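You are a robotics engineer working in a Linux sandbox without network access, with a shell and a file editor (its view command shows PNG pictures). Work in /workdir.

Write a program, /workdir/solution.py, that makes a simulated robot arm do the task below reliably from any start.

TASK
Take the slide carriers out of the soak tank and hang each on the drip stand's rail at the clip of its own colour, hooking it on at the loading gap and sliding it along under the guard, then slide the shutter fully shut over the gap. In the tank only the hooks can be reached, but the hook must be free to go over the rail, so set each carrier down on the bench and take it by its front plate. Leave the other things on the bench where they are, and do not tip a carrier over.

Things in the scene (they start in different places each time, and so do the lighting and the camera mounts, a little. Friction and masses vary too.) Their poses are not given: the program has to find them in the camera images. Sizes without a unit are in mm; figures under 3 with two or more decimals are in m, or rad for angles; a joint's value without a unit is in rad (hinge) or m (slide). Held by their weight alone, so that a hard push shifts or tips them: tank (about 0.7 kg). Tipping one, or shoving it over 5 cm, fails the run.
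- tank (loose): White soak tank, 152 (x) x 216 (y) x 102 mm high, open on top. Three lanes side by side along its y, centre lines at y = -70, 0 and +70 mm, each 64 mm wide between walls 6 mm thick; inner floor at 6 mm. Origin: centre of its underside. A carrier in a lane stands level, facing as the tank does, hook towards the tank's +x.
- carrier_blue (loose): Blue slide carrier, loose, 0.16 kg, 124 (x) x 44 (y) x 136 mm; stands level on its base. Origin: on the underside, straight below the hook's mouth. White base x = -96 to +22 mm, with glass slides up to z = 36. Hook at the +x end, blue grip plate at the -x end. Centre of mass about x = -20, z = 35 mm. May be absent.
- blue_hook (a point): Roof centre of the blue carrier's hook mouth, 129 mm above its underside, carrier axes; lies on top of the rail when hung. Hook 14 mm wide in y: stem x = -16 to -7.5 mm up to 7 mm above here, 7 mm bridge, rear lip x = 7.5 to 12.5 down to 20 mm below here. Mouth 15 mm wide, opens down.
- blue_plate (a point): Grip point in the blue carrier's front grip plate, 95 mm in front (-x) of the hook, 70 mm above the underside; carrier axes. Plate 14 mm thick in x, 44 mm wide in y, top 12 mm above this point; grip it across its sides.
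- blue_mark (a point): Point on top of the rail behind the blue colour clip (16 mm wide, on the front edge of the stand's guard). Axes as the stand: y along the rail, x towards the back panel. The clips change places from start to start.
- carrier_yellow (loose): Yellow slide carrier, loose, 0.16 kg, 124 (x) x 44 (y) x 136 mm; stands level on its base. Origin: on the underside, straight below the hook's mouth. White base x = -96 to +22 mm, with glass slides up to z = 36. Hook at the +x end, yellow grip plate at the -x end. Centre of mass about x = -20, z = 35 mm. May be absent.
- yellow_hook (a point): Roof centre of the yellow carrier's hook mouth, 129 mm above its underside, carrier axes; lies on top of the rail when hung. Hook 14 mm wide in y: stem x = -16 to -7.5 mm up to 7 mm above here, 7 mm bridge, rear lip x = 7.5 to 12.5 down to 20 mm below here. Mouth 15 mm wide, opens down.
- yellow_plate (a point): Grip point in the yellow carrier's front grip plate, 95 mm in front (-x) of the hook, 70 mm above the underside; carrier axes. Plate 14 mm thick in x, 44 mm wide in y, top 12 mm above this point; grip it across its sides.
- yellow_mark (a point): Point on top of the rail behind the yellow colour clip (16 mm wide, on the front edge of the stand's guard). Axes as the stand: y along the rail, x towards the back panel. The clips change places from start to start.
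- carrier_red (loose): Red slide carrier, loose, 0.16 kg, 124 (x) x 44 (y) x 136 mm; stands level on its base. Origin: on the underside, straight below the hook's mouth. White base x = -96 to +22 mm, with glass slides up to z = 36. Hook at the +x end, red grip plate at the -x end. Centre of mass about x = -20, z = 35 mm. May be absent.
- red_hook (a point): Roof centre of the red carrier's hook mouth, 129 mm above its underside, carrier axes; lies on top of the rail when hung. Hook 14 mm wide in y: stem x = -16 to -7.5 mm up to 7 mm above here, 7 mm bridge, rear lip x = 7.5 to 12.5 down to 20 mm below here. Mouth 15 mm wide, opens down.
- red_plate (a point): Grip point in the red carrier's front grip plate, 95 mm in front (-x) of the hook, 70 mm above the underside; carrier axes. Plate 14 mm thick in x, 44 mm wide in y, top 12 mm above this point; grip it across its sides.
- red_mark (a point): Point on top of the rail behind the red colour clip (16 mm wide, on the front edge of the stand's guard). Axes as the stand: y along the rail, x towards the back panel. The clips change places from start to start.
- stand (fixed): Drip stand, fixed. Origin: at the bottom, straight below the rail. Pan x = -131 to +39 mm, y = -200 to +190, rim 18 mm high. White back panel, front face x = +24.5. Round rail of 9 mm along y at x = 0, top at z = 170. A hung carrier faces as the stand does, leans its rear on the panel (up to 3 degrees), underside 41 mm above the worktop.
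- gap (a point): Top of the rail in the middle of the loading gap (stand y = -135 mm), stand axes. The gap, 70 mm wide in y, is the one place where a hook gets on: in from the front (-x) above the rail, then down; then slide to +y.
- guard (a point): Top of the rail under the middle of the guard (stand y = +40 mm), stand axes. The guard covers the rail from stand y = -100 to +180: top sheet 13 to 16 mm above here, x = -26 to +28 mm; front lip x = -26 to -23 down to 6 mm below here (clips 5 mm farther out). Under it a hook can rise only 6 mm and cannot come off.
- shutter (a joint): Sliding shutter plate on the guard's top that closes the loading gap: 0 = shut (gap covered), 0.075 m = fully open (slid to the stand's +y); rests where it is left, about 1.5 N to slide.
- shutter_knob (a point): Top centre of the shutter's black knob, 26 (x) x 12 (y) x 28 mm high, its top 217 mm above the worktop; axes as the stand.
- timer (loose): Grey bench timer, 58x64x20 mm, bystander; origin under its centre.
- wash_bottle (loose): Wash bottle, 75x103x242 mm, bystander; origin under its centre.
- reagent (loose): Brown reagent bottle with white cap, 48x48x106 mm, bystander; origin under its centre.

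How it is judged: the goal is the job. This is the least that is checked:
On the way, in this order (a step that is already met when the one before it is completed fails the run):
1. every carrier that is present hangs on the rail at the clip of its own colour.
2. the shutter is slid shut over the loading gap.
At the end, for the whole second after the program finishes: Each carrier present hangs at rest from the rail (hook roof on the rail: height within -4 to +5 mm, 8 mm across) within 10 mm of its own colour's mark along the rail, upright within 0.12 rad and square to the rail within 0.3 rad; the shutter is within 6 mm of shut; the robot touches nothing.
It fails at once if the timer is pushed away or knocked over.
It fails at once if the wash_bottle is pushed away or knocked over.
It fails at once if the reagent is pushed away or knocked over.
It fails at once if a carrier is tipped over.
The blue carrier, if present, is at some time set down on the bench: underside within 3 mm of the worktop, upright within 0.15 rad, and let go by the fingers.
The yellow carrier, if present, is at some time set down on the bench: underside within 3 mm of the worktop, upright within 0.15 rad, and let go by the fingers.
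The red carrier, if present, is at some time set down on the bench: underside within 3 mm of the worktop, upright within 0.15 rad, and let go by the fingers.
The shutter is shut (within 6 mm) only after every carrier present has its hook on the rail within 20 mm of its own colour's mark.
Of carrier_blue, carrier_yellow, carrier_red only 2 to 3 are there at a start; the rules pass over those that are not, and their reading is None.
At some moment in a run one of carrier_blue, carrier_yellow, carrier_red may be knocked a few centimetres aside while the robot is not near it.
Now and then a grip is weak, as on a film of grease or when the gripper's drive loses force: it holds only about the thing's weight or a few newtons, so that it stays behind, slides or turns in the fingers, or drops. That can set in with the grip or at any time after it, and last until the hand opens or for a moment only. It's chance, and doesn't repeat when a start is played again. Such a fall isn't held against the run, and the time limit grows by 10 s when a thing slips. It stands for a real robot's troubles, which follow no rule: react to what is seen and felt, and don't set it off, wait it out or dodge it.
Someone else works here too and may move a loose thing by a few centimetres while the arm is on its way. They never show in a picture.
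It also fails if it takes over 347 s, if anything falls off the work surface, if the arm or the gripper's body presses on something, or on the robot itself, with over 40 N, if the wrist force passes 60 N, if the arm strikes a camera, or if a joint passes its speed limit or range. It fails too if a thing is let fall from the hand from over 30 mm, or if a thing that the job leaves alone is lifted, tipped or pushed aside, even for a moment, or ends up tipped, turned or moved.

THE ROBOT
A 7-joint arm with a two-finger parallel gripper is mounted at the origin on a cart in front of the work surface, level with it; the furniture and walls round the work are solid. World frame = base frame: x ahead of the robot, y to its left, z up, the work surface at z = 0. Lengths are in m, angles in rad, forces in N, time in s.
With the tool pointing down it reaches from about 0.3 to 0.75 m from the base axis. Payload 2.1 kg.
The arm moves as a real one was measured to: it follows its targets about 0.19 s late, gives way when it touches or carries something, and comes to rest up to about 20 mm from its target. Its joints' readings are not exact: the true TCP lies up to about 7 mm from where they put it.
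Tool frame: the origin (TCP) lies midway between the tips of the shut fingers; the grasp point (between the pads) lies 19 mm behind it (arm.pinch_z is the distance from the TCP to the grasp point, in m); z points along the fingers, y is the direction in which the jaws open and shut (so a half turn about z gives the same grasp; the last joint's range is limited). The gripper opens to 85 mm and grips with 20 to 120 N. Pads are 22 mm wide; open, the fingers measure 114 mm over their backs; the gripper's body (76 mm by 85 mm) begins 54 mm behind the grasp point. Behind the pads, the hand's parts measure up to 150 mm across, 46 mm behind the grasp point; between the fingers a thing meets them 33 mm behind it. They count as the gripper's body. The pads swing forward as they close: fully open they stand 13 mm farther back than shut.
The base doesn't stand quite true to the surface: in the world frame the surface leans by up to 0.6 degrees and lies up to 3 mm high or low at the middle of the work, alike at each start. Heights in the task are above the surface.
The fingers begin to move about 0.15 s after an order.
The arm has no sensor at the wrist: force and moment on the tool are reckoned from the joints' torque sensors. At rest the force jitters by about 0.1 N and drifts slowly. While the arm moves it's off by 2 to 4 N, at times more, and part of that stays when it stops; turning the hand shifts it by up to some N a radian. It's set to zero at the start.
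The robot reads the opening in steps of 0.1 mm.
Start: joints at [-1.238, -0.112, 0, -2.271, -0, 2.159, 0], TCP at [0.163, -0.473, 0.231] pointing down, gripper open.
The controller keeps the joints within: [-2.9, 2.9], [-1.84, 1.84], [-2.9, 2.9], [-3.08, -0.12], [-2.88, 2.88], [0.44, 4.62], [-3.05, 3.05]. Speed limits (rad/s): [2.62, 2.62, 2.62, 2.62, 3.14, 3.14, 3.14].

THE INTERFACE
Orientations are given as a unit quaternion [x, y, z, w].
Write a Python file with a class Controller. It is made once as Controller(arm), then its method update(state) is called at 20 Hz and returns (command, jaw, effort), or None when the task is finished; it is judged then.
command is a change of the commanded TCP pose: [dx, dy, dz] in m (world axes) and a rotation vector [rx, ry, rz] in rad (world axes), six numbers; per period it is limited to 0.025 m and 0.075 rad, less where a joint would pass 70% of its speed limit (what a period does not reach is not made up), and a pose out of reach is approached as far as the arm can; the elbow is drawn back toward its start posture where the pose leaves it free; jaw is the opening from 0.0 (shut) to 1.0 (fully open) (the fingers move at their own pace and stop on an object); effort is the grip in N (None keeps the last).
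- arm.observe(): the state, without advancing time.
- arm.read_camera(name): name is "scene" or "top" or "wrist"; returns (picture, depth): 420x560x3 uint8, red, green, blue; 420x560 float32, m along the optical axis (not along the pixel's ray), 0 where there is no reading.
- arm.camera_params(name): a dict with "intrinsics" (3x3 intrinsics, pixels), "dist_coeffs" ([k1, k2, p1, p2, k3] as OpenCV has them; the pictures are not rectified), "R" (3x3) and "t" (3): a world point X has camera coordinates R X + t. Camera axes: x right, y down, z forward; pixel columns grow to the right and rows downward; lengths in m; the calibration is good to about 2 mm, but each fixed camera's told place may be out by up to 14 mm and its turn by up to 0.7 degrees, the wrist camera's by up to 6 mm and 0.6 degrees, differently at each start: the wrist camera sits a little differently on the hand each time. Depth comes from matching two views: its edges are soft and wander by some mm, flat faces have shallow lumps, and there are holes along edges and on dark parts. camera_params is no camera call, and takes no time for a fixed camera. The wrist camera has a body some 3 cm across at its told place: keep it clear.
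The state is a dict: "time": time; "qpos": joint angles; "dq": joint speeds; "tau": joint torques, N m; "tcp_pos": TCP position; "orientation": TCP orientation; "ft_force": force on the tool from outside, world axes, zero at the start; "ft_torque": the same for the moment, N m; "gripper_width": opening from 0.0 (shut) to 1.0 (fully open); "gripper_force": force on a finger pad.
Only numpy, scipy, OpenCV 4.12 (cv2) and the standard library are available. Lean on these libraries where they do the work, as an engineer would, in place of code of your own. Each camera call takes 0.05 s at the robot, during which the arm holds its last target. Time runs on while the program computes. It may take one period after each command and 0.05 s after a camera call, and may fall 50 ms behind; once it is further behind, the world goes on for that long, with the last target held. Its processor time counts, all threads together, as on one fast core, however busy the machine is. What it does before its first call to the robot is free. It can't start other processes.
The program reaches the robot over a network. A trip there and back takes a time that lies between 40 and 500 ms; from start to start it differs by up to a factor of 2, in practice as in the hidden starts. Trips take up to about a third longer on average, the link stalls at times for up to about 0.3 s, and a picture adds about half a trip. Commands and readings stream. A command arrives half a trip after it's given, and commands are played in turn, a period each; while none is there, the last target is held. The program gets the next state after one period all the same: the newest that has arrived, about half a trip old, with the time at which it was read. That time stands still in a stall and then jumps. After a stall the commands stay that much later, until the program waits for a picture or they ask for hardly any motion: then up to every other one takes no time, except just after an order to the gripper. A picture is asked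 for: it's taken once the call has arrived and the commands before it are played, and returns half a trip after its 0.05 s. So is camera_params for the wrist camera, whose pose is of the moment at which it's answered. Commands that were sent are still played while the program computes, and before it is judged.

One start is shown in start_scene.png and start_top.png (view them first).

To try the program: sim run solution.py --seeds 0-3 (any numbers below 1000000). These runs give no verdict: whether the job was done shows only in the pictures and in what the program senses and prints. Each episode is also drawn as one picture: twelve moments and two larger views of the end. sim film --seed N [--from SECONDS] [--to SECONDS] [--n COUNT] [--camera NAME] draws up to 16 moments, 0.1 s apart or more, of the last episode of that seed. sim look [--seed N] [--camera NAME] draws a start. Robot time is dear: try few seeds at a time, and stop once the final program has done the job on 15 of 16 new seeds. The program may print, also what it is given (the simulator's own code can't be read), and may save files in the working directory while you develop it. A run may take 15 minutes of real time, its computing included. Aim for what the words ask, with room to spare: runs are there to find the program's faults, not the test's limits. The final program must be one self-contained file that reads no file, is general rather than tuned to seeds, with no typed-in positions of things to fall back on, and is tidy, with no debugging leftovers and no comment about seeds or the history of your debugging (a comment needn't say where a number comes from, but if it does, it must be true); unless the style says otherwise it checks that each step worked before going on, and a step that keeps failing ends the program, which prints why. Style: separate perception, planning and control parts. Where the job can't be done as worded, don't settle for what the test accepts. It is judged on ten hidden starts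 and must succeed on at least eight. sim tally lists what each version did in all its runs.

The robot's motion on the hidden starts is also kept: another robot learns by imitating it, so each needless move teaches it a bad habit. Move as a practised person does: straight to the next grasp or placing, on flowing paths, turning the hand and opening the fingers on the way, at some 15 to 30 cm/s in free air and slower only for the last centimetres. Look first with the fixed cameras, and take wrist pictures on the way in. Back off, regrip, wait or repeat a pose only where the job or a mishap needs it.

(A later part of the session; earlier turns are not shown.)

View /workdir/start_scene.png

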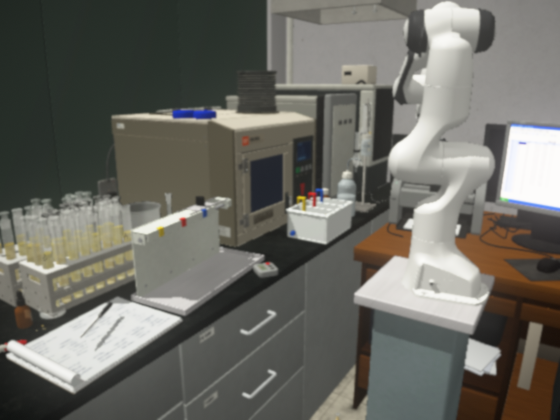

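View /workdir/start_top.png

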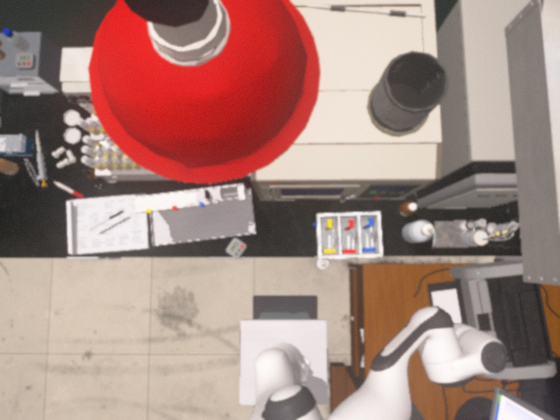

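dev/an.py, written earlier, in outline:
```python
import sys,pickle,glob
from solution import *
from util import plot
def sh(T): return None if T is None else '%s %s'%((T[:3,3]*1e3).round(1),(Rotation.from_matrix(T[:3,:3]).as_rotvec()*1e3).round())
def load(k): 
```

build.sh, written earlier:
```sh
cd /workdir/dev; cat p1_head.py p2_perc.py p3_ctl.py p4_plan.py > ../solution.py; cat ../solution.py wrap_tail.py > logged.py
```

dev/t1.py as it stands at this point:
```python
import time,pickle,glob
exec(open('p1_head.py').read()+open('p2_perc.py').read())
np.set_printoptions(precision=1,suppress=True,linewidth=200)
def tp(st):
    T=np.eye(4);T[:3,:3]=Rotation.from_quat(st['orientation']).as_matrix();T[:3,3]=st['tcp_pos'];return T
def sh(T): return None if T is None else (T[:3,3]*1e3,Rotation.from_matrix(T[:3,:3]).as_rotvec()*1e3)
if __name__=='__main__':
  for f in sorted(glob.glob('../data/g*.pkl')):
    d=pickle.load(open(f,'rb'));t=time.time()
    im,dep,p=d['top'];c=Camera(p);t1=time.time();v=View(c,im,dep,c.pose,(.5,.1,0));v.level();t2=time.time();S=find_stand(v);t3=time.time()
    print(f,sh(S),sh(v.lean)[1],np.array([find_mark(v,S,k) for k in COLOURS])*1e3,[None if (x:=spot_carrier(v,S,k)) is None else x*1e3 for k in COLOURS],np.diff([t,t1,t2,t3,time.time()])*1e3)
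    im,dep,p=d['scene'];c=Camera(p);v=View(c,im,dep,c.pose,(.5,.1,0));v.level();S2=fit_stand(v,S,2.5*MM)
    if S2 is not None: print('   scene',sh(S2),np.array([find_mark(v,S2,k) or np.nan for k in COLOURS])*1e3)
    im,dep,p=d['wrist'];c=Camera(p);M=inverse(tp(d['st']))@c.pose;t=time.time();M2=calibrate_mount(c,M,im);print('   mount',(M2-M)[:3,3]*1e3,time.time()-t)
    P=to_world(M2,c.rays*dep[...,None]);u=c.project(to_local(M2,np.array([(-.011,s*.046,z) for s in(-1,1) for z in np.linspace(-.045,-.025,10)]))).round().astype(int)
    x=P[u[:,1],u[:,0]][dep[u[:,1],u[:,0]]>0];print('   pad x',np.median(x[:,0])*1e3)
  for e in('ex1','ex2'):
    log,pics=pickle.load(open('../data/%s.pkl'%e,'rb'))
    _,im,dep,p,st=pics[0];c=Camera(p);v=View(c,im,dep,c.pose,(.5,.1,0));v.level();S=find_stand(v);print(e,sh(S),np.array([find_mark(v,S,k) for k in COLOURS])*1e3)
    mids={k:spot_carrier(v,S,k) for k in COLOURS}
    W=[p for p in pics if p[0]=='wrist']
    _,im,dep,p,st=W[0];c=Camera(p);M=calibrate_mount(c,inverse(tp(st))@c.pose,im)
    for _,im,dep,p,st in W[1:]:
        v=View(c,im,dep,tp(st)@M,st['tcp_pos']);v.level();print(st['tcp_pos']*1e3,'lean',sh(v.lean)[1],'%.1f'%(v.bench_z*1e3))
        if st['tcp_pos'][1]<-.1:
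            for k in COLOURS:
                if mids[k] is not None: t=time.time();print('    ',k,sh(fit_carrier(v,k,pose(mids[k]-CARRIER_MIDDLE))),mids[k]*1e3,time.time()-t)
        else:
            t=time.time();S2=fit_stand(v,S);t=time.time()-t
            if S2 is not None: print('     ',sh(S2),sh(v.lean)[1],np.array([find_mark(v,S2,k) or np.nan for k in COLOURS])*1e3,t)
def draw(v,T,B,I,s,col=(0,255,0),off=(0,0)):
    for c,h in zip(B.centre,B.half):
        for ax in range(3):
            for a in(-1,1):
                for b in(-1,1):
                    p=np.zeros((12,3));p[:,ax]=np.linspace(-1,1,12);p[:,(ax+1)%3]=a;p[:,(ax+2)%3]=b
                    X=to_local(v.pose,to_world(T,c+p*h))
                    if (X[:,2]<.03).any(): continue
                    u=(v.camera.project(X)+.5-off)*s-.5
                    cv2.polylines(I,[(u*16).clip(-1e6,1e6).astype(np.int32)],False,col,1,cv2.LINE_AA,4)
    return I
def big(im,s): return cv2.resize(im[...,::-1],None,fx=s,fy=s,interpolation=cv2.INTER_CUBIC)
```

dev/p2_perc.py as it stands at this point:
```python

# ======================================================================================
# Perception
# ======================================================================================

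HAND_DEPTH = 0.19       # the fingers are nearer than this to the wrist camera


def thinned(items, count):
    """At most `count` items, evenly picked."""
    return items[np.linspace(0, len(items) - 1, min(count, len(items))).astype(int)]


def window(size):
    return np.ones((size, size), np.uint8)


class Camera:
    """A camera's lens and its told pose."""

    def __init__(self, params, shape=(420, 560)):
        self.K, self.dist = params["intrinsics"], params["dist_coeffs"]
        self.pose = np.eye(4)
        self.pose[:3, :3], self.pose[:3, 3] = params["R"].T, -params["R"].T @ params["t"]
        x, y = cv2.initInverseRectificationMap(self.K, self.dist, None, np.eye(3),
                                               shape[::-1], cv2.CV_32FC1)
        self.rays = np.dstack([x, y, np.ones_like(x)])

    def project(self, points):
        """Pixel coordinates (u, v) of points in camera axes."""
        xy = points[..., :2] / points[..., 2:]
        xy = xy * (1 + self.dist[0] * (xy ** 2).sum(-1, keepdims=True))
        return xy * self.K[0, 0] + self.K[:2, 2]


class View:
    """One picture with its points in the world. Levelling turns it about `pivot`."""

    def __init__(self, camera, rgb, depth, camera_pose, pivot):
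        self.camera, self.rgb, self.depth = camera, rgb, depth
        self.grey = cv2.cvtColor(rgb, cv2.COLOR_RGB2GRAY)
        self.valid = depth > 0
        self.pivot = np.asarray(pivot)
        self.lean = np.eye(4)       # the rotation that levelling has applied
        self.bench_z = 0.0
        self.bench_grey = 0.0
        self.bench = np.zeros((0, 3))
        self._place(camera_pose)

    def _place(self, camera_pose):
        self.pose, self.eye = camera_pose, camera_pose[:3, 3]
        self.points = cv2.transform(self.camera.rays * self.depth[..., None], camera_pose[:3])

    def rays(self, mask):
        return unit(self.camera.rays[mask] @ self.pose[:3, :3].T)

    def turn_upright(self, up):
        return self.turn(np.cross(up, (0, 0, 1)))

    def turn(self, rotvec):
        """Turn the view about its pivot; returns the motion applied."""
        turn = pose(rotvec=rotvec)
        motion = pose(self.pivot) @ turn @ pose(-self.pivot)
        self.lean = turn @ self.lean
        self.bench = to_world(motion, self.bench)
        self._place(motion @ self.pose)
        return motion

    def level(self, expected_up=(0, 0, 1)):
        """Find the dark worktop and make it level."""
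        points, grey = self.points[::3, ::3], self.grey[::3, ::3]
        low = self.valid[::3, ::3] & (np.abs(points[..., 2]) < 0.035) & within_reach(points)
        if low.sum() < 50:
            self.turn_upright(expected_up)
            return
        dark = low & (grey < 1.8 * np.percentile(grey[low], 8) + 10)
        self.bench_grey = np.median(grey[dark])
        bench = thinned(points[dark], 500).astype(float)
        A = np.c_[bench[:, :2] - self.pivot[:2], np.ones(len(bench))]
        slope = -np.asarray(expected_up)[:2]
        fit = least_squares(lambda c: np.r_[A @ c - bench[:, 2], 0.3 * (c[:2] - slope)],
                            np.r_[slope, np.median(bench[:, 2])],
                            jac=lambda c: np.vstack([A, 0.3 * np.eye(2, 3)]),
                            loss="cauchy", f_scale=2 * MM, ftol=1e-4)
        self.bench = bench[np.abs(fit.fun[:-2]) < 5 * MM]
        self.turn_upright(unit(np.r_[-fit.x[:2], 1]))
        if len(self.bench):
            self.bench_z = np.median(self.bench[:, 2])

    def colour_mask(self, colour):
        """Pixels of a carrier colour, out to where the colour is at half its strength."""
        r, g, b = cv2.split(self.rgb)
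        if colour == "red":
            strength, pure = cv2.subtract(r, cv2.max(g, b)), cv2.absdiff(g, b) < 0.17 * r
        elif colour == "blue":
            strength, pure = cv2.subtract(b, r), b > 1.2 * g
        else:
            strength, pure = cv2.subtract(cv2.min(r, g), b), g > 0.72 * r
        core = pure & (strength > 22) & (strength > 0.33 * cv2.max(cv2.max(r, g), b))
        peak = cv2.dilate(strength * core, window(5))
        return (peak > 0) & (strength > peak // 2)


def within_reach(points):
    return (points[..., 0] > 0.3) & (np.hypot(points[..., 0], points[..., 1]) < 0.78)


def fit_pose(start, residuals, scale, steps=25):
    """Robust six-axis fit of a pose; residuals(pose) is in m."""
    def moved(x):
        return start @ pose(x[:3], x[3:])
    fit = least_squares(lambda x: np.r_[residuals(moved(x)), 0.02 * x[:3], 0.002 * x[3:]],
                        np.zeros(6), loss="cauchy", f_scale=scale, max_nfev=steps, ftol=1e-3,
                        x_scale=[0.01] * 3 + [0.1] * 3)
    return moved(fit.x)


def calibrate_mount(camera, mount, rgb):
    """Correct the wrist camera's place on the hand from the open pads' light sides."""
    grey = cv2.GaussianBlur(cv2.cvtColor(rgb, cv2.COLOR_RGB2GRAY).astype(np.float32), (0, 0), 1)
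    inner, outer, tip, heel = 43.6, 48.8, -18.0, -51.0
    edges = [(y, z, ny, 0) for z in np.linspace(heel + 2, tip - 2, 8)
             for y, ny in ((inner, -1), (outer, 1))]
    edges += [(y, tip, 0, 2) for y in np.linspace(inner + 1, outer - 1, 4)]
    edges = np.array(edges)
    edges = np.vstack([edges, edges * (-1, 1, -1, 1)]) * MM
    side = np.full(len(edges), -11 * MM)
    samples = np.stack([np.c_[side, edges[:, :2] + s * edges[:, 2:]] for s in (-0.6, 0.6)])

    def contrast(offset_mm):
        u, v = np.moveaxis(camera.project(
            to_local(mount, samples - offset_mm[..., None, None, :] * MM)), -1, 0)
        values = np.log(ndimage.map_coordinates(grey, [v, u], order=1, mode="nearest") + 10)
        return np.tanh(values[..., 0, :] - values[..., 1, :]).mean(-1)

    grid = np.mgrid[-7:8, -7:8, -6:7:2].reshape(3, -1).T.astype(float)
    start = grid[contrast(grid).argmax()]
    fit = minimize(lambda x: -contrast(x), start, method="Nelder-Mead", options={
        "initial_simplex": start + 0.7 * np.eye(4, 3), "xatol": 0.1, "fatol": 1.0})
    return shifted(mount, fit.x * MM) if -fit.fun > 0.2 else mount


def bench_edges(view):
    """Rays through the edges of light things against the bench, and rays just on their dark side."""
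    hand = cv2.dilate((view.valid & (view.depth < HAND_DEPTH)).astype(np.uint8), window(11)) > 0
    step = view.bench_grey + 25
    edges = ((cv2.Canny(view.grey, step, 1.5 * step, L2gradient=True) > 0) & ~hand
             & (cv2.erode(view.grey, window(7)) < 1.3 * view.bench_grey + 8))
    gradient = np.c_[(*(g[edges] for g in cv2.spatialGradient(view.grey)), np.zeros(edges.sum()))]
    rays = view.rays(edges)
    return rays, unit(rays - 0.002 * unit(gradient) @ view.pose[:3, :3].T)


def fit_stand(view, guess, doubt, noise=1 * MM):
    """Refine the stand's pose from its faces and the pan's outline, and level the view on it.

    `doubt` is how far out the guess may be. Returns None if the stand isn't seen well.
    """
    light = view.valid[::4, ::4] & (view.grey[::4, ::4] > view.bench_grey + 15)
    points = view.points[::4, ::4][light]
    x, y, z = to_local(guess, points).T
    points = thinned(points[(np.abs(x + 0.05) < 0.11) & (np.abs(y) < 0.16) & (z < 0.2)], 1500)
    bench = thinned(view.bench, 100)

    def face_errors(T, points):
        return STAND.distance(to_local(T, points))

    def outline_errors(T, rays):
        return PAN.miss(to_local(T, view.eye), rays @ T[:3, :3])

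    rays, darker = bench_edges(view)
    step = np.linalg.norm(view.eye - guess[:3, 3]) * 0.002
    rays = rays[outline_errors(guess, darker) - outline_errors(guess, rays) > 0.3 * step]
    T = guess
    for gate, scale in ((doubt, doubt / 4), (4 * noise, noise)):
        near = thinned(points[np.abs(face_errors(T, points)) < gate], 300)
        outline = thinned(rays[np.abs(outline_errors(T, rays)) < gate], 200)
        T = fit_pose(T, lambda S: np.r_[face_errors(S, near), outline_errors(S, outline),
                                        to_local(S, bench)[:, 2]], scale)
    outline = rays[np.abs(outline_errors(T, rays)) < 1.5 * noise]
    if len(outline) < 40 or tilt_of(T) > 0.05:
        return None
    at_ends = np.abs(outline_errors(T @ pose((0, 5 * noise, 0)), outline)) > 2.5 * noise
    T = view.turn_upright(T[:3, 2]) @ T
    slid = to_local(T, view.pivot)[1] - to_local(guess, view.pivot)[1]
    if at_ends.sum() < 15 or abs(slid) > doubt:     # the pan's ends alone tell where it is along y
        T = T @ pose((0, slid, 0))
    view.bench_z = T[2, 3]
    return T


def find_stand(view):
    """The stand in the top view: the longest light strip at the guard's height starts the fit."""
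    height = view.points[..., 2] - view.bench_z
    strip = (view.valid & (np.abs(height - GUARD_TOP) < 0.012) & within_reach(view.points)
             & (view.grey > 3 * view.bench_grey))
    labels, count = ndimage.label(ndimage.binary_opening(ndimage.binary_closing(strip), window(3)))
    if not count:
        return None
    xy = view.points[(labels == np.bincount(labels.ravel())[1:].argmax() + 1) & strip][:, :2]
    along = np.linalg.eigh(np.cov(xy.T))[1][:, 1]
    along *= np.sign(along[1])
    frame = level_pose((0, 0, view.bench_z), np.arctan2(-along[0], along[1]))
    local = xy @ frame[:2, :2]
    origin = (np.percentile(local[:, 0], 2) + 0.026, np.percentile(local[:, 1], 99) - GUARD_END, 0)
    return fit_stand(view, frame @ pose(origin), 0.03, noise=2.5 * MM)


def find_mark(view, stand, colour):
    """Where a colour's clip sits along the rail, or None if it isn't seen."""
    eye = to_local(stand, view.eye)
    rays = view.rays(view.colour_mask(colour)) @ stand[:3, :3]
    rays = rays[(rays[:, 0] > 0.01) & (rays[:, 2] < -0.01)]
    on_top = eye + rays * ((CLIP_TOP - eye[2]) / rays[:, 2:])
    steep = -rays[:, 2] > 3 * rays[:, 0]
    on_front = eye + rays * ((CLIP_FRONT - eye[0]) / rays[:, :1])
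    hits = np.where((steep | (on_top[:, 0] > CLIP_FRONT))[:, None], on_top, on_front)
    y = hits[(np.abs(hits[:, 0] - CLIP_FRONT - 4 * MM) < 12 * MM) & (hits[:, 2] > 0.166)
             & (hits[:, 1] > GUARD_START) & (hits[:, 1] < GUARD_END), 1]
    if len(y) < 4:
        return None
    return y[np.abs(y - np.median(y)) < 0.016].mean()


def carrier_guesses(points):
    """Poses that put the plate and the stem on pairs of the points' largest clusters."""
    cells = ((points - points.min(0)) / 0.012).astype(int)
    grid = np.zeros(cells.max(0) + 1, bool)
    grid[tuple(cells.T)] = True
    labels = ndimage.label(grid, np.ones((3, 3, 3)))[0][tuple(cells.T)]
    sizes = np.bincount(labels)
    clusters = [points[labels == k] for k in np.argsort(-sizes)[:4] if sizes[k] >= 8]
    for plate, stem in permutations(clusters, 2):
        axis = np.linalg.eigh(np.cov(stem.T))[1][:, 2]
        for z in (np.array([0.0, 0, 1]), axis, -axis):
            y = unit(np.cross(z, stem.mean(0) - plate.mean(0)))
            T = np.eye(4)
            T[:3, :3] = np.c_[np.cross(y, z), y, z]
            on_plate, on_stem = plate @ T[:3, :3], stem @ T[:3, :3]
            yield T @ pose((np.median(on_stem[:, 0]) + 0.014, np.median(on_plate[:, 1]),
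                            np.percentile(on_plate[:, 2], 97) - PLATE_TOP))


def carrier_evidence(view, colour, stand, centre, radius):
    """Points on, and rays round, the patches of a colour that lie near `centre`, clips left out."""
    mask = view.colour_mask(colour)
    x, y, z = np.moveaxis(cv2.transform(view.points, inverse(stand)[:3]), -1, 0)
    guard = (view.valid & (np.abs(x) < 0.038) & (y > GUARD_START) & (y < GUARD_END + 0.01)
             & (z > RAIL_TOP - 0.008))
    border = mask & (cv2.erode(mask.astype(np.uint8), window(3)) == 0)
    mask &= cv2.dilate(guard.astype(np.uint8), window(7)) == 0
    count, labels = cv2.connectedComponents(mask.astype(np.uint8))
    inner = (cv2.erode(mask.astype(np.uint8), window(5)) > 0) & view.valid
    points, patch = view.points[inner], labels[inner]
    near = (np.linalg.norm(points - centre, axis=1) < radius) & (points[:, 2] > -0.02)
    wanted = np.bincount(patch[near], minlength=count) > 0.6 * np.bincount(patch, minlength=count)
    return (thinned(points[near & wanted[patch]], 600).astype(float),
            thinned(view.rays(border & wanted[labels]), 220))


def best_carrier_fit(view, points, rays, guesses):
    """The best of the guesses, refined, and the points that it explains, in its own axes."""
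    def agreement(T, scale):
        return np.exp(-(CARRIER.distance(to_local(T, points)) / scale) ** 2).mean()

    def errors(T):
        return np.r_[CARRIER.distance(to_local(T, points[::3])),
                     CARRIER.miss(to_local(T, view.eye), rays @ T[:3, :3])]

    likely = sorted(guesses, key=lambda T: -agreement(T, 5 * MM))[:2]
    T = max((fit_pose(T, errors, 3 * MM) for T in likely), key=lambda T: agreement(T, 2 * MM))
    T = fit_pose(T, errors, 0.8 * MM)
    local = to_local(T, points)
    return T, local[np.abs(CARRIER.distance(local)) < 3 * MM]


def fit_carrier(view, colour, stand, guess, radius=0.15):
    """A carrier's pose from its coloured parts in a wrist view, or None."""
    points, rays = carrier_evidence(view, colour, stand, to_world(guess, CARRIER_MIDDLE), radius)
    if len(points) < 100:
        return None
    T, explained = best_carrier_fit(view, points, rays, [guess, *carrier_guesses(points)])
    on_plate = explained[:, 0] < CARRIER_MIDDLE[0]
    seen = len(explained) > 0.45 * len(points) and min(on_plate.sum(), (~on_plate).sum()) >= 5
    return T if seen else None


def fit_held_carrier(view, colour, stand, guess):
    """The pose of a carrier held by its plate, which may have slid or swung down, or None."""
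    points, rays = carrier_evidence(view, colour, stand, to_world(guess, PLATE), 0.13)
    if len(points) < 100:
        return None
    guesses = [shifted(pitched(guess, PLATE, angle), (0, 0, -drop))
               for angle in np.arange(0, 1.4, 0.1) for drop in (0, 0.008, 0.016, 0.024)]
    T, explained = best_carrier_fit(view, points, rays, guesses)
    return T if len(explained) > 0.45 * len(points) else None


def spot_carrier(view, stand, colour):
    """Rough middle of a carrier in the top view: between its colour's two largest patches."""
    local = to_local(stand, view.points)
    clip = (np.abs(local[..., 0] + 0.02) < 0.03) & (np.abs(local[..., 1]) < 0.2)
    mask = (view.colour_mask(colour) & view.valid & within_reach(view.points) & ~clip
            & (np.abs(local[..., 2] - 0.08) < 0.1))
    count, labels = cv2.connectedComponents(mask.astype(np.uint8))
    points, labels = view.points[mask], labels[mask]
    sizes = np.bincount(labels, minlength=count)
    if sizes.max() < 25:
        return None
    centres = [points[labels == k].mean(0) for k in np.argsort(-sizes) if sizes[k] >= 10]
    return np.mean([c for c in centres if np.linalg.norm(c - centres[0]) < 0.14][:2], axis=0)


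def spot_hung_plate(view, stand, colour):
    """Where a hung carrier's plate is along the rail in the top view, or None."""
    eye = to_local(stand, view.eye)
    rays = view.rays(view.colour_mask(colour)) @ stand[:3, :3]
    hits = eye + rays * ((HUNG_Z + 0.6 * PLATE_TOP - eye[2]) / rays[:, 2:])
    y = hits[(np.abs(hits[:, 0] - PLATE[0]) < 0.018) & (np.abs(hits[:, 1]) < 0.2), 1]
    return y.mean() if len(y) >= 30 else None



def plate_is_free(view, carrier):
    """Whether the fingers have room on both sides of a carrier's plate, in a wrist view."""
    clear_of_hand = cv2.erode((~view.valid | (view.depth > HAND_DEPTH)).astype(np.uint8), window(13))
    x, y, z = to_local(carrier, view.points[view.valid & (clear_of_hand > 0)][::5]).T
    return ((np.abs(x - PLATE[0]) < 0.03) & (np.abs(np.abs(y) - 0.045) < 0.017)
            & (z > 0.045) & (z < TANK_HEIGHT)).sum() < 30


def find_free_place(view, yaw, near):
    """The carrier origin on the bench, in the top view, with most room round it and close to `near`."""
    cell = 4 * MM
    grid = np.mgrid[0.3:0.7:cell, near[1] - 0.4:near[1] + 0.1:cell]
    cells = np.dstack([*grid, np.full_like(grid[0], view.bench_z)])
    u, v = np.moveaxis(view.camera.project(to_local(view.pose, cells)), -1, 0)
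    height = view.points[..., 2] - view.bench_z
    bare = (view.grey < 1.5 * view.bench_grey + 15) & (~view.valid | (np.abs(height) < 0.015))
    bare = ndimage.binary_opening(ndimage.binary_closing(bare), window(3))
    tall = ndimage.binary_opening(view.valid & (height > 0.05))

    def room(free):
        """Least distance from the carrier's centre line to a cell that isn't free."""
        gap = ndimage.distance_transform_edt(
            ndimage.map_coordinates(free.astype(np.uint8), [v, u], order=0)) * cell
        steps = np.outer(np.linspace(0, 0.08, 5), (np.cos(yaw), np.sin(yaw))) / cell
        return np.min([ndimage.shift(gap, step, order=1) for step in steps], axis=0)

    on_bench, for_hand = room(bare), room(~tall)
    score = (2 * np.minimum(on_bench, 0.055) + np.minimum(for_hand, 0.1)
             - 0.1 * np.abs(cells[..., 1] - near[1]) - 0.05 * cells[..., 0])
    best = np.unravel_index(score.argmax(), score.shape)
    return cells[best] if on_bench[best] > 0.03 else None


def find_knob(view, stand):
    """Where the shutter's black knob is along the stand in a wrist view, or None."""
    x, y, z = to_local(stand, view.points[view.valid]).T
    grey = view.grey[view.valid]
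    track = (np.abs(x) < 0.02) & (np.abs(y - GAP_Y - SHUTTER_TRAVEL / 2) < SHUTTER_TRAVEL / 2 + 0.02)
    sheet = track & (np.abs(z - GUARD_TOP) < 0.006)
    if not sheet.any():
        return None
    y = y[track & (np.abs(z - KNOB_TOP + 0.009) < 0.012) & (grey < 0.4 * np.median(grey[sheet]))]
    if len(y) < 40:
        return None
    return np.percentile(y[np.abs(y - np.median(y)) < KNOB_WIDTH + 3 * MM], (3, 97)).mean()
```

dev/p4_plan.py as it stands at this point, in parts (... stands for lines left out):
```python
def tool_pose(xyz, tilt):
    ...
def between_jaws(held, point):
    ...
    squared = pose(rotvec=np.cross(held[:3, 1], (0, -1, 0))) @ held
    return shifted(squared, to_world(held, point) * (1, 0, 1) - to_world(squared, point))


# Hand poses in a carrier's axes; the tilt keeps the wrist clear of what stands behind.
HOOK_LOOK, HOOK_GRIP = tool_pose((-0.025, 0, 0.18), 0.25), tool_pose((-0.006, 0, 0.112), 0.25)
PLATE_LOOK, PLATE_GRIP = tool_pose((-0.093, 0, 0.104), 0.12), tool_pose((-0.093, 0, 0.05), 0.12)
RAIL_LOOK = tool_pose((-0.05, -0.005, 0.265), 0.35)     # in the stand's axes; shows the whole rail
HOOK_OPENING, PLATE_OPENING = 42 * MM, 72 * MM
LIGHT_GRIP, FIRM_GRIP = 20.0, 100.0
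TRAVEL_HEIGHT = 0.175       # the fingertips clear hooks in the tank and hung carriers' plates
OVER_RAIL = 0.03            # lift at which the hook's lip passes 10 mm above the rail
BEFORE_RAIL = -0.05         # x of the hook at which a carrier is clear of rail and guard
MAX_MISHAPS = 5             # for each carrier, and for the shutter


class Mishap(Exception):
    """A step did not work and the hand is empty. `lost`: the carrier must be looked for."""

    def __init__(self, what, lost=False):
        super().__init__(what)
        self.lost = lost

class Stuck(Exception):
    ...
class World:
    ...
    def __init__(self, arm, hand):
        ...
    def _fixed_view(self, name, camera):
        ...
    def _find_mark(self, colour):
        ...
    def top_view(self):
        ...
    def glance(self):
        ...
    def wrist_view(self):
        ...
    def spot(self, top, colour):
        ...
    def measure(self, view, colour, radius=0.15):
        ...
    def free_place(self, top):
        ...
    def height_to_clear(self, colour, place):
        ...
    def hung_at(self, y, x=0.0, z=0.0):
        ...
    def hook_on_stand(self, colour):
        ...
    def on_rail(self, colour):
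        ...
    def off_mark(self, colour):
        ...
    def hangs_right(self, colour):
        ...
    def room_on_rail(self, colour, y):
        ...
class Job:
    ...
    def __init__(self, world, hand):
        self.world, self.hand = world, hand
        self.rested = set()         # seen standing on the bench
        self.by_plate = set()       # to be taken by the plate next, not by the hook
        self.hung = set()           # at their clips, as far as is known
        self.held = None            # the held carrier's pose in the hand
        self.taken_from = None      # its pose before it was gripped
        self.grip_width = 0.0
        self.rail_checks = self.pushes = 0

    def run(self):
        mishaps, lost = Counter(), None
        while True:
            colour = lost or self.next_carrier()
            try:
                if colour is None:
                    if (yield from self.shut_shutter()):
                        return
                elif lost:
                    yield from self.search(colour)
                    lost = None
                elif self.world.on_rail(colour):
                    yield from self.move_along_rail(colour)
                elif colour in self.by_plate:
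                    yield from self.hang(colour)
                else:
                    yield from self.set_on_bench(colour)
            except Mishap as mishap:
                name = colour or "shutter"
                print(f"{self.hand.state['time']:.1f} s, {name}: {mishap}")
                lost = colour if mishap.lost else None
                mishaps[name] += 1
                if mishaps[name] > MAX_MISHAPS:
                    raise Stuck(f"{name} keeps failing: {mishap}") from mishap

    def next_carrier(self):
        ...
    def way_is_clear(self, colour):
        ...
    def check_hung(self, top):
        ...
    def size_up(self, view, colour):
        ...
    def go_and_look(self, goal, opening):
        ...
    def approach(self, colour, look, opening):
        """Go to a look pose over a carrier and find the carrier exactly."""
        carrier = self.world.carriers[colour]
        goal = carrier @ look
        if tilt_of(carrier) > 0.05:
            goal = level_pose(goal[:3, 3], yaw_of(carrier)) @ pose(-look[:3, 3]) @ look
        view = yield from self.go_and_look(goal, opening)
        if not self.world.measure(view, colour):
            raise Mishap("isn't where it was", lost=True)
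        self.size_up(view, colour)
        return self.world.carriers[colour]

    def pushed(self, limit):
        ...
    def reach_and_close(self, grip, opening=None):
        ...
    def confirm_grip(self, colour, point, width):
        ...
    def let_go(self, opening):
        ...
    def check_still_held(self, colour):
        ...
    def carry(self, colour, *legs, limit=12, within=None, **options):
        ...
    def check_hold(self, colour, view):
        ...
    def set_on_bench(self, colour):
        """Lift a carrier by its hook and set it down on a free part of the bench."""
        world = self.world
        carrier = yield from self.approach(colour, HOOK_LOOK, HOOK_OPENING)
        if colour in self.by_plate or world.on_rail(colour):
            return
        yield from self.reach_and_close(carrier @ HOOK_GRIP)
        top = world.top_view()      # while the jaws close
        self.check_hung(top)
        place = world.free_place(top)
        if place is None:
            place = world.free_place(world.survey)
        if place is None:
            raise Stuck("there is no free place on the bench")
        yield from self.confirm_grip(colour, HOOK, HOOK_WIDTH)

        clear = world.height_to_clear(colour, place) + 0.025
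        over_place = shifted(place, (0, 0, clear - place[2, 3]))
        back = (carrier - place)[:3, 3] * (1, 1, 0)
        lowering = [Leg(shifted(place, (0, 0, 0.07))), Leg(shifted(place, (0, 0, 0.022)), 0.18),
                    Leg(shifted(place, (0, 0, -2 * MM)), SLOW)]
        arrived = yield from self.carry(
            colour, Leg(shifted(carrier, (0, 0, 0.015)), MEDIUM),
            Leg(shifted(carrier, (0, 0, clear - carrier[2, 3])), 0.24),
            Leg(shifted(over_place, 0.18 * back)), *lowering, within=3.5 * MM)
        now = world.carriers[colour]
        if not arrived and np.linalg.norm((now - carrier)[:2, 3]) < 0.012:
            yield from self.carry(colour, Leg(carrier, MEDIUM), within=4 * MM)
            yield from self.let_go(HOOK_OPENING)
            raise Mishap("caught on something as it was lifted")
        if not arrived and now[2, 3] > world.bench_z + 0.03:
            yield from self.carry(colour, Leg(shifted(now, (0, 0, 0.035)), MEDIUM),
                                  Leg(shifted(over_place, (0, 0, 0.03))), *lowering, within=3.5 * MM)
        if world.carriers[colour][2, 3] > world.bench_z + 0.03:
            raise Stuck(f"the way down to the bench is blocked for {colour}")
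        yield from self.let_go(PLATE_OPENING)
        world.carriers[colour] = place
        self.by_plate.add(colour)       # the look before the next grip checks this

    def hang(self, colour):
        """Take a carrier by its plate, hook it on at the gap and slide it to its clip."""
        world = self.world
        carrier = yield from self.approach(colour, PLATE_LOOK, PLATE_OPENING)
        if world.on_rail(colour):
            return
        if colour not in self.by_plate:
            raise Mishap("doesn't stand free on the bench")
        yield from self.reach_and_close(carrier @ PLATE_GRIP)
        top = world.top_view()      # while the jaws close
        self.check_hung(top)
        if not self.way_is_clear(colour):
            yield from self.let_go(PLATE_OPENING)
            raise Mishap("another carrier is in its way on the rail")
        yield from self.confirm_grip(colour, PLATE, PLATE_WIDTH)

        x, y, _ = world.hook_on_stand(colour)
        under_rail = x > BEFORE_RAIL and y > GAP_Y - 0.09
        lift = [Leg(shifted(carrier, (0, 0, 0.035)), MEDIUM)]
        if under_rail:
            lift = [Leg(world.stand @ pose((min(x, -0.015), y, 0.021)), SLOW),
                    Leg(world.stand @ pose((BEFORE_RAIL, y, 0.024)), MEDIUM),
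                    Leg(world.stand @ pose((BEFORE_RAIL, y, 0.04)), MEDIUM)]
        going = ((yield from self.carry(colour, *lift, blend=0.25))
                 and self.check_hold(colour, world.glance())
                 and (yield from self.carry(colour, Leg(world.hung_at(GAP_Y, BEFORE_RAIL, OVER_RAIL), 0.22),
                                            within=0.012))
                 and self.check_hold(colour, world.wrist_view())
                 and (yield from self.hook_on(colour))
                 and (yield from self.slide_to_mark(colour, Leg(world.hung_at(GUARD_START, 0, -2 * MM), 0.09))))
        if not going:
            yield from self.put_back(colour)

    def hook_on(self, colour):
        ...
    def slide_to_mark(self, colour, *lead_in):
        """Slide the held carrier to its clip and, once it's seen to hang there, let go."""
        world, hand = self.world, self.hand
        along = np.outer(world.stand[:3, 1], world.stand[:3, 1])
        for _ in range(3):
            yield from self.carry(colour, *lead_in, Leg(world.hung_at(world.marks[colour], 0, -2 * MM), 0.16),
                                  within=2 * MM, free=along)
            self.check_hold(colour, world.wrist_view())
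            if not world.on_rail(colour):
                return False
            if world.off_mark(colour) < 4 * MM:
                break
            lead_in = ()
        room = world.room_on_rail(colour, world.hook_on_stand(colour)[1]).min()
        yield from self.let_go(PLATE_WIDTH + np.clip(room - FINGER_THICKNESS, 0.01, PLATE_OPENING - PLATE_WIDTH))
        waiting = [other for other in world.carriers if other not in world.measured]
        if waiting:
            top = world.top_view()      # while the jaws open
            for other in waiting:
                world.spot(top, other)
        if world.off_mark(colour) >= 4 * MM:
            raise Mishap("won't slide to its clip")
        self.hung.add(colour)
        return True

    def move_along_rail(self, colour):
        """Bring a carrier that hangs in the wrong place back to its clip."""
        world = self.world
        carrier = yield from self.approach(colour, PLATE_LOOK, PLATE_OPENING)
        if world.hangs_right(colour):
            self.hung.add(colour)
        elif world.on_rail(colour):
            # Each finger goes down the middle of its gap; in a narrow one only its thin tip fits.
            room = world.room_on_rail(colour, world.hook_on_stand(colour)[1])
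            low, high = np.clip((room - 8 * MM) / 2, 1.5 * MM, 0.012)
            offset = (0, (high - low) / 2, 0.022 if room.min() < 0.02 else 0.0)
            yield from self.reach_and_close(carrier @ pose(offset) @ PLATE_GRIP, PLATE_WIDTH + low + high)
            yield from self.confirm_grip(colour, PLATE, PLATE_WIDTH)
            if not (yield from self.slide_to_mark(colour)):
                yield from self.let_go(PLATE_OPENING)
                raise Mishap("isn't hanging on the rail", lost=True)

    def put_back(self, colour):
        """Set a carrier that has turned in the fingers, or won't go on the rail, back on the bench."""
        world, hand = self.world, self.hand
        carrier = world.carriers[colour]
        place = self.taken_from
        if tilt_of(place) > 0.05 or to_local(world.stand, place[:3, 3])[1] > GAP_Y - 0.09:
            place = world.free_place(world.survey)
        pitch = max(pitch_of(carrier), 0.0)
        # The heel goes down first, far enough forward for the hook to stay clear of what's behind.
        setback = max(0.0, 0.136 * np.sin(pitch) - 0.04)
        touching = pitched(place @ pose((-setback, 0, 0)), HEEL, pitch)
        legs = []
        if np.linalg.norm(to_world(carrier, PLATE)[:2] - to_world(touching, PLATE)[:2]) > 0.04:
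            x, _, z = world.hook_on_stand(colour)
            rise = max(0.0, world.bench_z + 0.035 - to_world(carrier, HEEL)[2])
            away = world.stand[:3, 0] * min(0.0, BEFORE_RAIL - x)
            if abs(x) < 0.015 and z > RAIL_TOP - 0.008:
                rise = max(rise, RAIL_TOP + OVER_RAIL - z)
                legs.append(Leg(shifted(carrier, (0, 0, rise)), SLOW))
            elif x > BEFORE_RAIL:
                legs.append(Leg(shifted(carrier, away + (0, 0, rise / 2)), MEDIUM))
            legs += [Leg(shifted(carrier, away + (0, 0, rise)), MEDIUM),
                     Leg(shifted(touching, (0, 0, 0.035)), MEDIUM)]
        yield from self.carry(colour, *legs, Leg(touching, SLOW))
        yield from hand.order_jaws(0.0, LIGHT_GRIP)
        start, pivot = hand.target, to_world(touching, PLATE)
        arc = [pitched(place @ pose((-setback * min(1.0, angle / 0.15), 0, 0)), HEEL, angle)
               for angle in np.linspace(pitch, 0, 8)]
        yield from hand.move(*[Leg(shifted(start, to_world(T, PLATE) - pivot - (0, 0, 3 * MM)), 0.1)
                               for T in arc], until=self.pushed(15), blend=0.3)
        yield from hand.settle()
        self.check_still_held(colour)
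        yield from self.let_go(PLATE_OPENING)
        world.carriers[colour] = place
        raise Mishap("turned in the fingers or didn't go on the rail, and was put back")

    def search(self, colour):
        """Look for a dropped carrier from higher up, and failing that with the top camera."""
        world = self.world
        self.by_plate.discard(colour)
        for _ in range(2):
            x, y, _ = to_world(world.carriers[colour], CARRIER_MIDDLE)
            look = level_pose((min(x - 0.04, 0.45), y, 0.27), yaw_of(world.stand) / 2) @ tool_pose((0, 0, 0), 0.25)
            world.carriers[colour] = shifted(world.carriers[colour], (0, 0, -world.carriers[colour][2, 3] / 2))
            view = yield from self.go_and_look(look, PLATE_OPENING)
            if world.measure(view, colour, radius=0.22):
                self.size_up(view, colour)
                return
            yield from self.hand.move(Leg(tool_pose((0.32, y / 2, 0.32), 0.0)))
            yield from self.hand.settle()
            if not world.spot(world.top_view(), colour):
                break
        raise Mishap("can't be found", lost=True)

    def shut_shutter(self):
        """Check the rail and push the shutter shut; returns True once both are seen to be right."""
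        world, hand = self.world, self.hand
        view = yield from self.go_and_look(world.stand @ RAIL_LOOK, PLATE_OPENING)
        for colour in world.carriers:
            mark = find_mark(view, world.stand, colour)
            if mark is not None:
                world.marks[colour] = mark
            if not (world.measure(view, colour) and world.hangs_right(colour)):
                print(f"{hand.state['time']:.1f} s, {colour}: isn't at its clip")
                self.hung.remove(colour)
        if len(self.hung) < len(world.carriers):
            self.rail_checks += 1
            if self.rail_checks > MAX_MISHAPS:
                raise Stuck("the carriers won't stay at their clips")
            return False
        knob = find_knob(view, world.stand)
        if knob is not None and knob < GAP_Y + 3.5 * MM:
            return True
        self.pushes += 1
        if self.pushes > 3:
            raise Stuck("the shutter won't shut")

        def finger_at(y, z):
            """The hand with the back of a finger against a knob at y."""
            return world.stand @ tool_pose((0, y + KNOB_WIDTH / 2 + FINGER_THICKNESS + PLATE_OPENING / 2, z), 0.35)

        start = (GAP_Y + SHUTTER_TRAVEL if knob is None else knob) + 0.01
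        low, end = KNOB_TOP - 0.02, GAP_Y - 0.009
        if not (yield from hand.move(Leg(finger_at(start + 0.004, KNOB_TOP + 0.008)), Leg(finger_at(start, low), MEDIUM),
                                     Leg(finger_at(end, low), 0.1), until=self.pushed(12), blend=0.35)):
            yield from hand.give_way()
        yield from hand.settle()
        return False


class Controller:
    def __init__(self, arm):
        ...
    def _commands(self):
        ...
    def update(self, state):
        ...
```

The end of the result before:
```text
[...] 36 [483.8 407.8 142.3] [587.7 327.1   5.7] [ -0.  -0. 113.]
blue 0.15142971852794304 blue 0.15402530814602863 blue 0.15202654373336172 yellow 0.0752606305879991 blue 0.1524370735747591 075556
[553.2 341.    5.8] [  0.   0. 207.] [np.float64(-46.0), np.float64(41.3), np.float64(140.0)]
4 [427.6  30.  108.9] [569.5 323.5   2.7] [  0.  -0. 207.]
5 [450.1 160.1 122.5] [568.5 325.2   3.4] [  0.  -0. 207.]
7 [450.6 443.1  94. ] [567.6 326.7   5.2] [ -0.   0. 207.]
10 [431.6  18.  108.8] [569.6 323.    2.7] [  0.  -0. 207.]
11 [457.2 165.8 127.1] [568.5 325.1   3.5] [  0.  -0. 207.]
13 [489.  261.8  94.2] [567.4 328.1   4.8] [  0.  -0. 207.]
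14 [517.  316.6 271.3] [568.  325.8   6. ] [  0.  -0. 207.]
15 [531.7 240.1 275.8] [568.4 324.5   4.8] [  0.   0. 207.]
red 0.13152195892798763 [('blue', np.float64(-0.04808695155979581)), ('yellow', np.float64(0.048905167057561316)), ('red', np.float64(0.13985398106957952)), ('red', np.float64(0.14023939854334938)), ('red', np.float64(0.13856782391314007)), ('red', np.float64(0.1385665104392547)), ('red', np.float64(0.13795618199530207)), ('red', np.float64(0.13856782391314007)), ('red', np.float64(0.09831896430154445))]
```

```bash
cd /workdir/dev; python3 - <<'E'
s=open('p2_perc.py').read()
a=s.index('def spot_hung_plate');b=s.index('def plate_is_free')
s=s[:a]+'''def spot_hung_plate(view, stand, colour):
    """Where a hung carrier's plate is along the rail in the top view, or None.

    It goes by the plate's top edge far from the camera, as the near side may be in shade.
    """
    eye = to_local(stand, view.eye)
    rays = view.rays(view.colour_mask(colour)) @ stand[:3, :3]
    hits = eye + rays * ((HUNG_Z + PLATE_TOP - eye[2]) / rays[:, 2:])
    y = hits[(np.abs(hits[:, 0] - PLATE[0]) < 0.018) & (np.abs(hits[:, 1]) < 0.21), 1]
    return np.percentile(y, 95) + 4 * MM - PLATE_WIDTH / 2 if len(y) >= 35 else None


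'''+s[b:]
open('p2_perc.py','w').write(s)
s=open('p4_plan.py').read()
a=s.index("    def move_along_rail");b=s.index("    def put_back")
s=s[:a]+'''    def move_along_rail(self, colour):
        """Bring a carrier that hangs in the wrong place back to its clip."""
        world = self.world
        view = yield from self.approach(colour, PLATE_LOOK, PLATE_OPENING)
        if not world.on_rail(colour):
            return
        if world.hangs_right(colour):
            self.hung.add(colour)
            return
        self.count_try(f"{colour} won't stay at its clip")
        for other in list(self.hung):       # it may have shoved a neighbour along
            if world.room_on_rail(other, world.hook_on_stand(other)[1]).min() < 0.03:
                if world.measure(view, other) and not world.hangs_right(other):
                    self.hung.remove(other)
        room = world.room_on_rail(colour, world.hook_on_stand(colour)[1]).min()
        if room < FINGER_THICKNESS + 0.009:
            yield from self.pull_from_neighbour(colour)
            return
        yield from self.reach_and_close(world.carriers[colour] @ PLATE_GRIP, opening_for(room))
        yield from self.confirm_grip(colour, PLATE, PLATE_WIDTH)
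        if not (yield from self.slide_to_mark(colour)):
            yield from self.let_go(opening_for(room))
            raise Mishap("isn't hanging on the rail", lost=True)

    def pull_from_neighbour(self, colour):
        """Slide a carrier with no room for a finger beside it, gripping its plate front and back."""
        world, hand = self.world, self.hand
        grip = world.carriers[colour] @ PLATE_PINCH
        yield from hand.move(Leg(shifted(grip, (-0.008, 0, 0.06)), opening=PINCH_OPENING))
        yield from self.reach_and_close(grip)
        yield from hand.wait_for(lambda: hand.width < PINCH_OPENING - 8 * MM and hand.jaws_at_rest)
        way = world.stand[:3, 1] * (world.marks[colour] - world.hook_on_stand(colour)[1])
        if not (yield from hand.move(Leg(shifted(grip, way), SLOW), until=self.pushed(10), free=NO_WAY)):
            yield from hand.give_way()
        yield from hand.settle(free=NO_WAY)
        yield from self.let_go(PINCH_OPENING)
        world.carriers[colour] = shifted(world.carriers[colour], (hand.pose - grip)[:3, 3])
        yield from hand.move(Leg(shifted(hand.target, (0, 0, 0.02)), MEDIUM),
                             Leg(shifted(hand.target, (-0.008, 0, 0.06))),
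                             Leg(shifted(world.carriers[colour] @ PLATE_LOOK, (0, 0, 0.015))))

'''+s[b:]
s=s.replace("PLATE_WIDTH + np.clip(room - FINGER_THICKNESS, 0.01, PLATE_OPENING - PLATE_WIDTH))","opening_for(room))")
s=s.replace("HOOK_OPENING, PLATE_OPENING = 42 * MM, 72 * MM","HOOK_OPENING, PLATE_OPENING, PINCH_OPENING = 42 * MM, 72 * MM, 30 * MM")
s=s.replace("RAIL_LOOK = ","PLATE_PINCH = tool_pose((-0.094, 0, 0.068), 0.2) @ pose(rotvec=(0, 0, np.pi / 2))\nRAIL_LOOK = ",1)
s=s.replace('''class Mishap(''','''def opening_for(room):
    """The opening round a plate that leaves each finger in the middle of the room beside it."""
    return np.clip(PLATE_WIDTH + room - FINGER_THICKNESS, PLATE_WIDTH + 9 * MM, PLATE_OPENING)


class Mishap(''')
s=s.replace('''and find the carrier exactly."""''','''and find the carrier exactly; returns the view."""''')
s=s.replace("        self.size_up(view, colour)\n        return self.world.carriers[colour]","        self.size_up(view, colour)\n        return view")
s=s.replace("        carrier = yield from self.approach(colour, HOOK_LOOK, HOOK_OPENING)\n","        yield from self.approach(colour, HOOK_LOOK, HOOK_OPENING)\n        carrier = world.carriers[colour]\n")
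s=s.replace("        carrier = yield from self.approach(colour, PLATE_LOOK, PLATE_OPENING)\n","        yield from self.approach(colour, PLATE_LOOK, PLATE_OPENING)\n        carrier = world.carriers[colour]\n")
s=s.replace("        self.rail_checks = self.pushes = 0\n","        self.tries = Counter()\n")
s=s.replace("mishaps, lost = Counter(), None","lost = None")
s=s.replace('''                mishaps[name] += 1
                if mishaps[name] > MAX_MISHAPS:
                    raise Stuck(f"{name} keeps failing: {mishap}") from mishap
''','''                self.count_try(f"the steps for {name} keep failing")

    def count_try(self, complaint):
        self.tries[complaint] += 1
        if self.tries[complaint] > MAX_TRIES:
            raise Stuck(complaint)
''')
s=s.replace('''            self.rail_checks += 1
            if self.rail_checks > MAX_MISHAPS:
                raise Stuck("the carriers won't stay at their clips")
''','''            self.count_try("the carriers aren't seen at their clips")
''').replace('''        self.pushes += 1
        if self.pushes > 3:
            raise Stuck("the shutter won't shut")
''','''        self.count_try("the shutter isn't seen to shut")
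''').replace("MAX_MISHAPS = 5             # for each carrier, and for the shutter","MAX_TRIES = 5")
open('p4_plan.py','w').write(s)
E
sh build.sh; cat > t7.py <<'E'
from an import *
for k in sys.argv[1:]:
  L=load(k);print(k,[round(f['r']*1e3,1) for f in L['fits'] if f['name']=='find_mark'],[(f['args'][1],round(spot_hung_plate(view(L,f['pic'],f['pose']),*f['args'])*1e3,1)) for f in L['fits'] if f['name']=='spot_hung_plate'])
E
python3 t7.py 1799 1798 075556 1661 | sed 's/np.float64//g'; cd ..; sim run dev/logged.py --seeds 2-5
```

```text
1799 [(145.9), (45.3), (-48.5)] [('blue', (146.1)), ('blue', (146.1))]
1798 [(145.2), (42.2), (-53.8)] [('blue', (146.0)), ('blue', (146.4)), ('blue', (146.0)), ('yellow', (71.3)), ('blue', (146.0))]
075556 [(-46.2), (139.7)] [('red', (137.6))]
1661 [(-48.1), (48.9), (139.9)] [('red', (137.1)), ('red', (135.2)), ('red', (135.9)), ('red', (135.1)), ('red', (135.2)), ('red', (91.7))]
seed 2: ran (42.71 s, 0.61 s of it while the program computed)
  peaks (forces smoothed over 0.04 s; joint_speed as a share of its limit): {'wrist_N': 10.05, 'joint_speed': 0.24}
  printed:
    log /workdir/data/r_080754_1920.pkl
seed 3: ran (56.42 s, 0.64 s of it while the program computed)
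  peaks (forces smoothed over 0.04 s; joint_speed as a share of its limit): {'wrist_N': 8.22, 'joint_speed': 0.28}; upsets: ['carrier_red knocked at 34.5 s']
  printed:
    log /workdir/data/r_080804_1926.pkl
seed 4: ran (67.28 s, 0.85 s of it while the program computed)
  peaks (forces smoothed over 0.04 s; joint_speed as a share of its limit): {'wrist_N': 11.59, 'joint_speed': 0.24}
  printed:
    13.0 s, blue: turned in the fingers or didn't go on the rail, and was put back
    17.9 s, blue: turned in the fingers or didn't go on the rail, and was put back
    log /workdir/data/r_080823_1925.pkl
seed 5: ran (67.1 s, 0.96 s of it while the program computed)
  peaks (forces smoothed over 0.04 s; joint_speed as a share of its limit): {'wrist_N': 8.72, 'joint_speed': 0.26}; upsets: ['carrier_red knocked at 58.0 s']
  printed:
    59.3 s, red: isn't at its clip
    log /workdir/data/r_080823_1924.pkl
seed 2 drawn, picture: /workdir/pics/film_22_2.png
seed 3 drawn, picture: /workdir/pics/film_22_3.png
seed 4 drawn, picture: /workdir/pics/film_22_4.png
seed 5 drawn, picture: /workdir/pics/film_22_5.png
4 run
```

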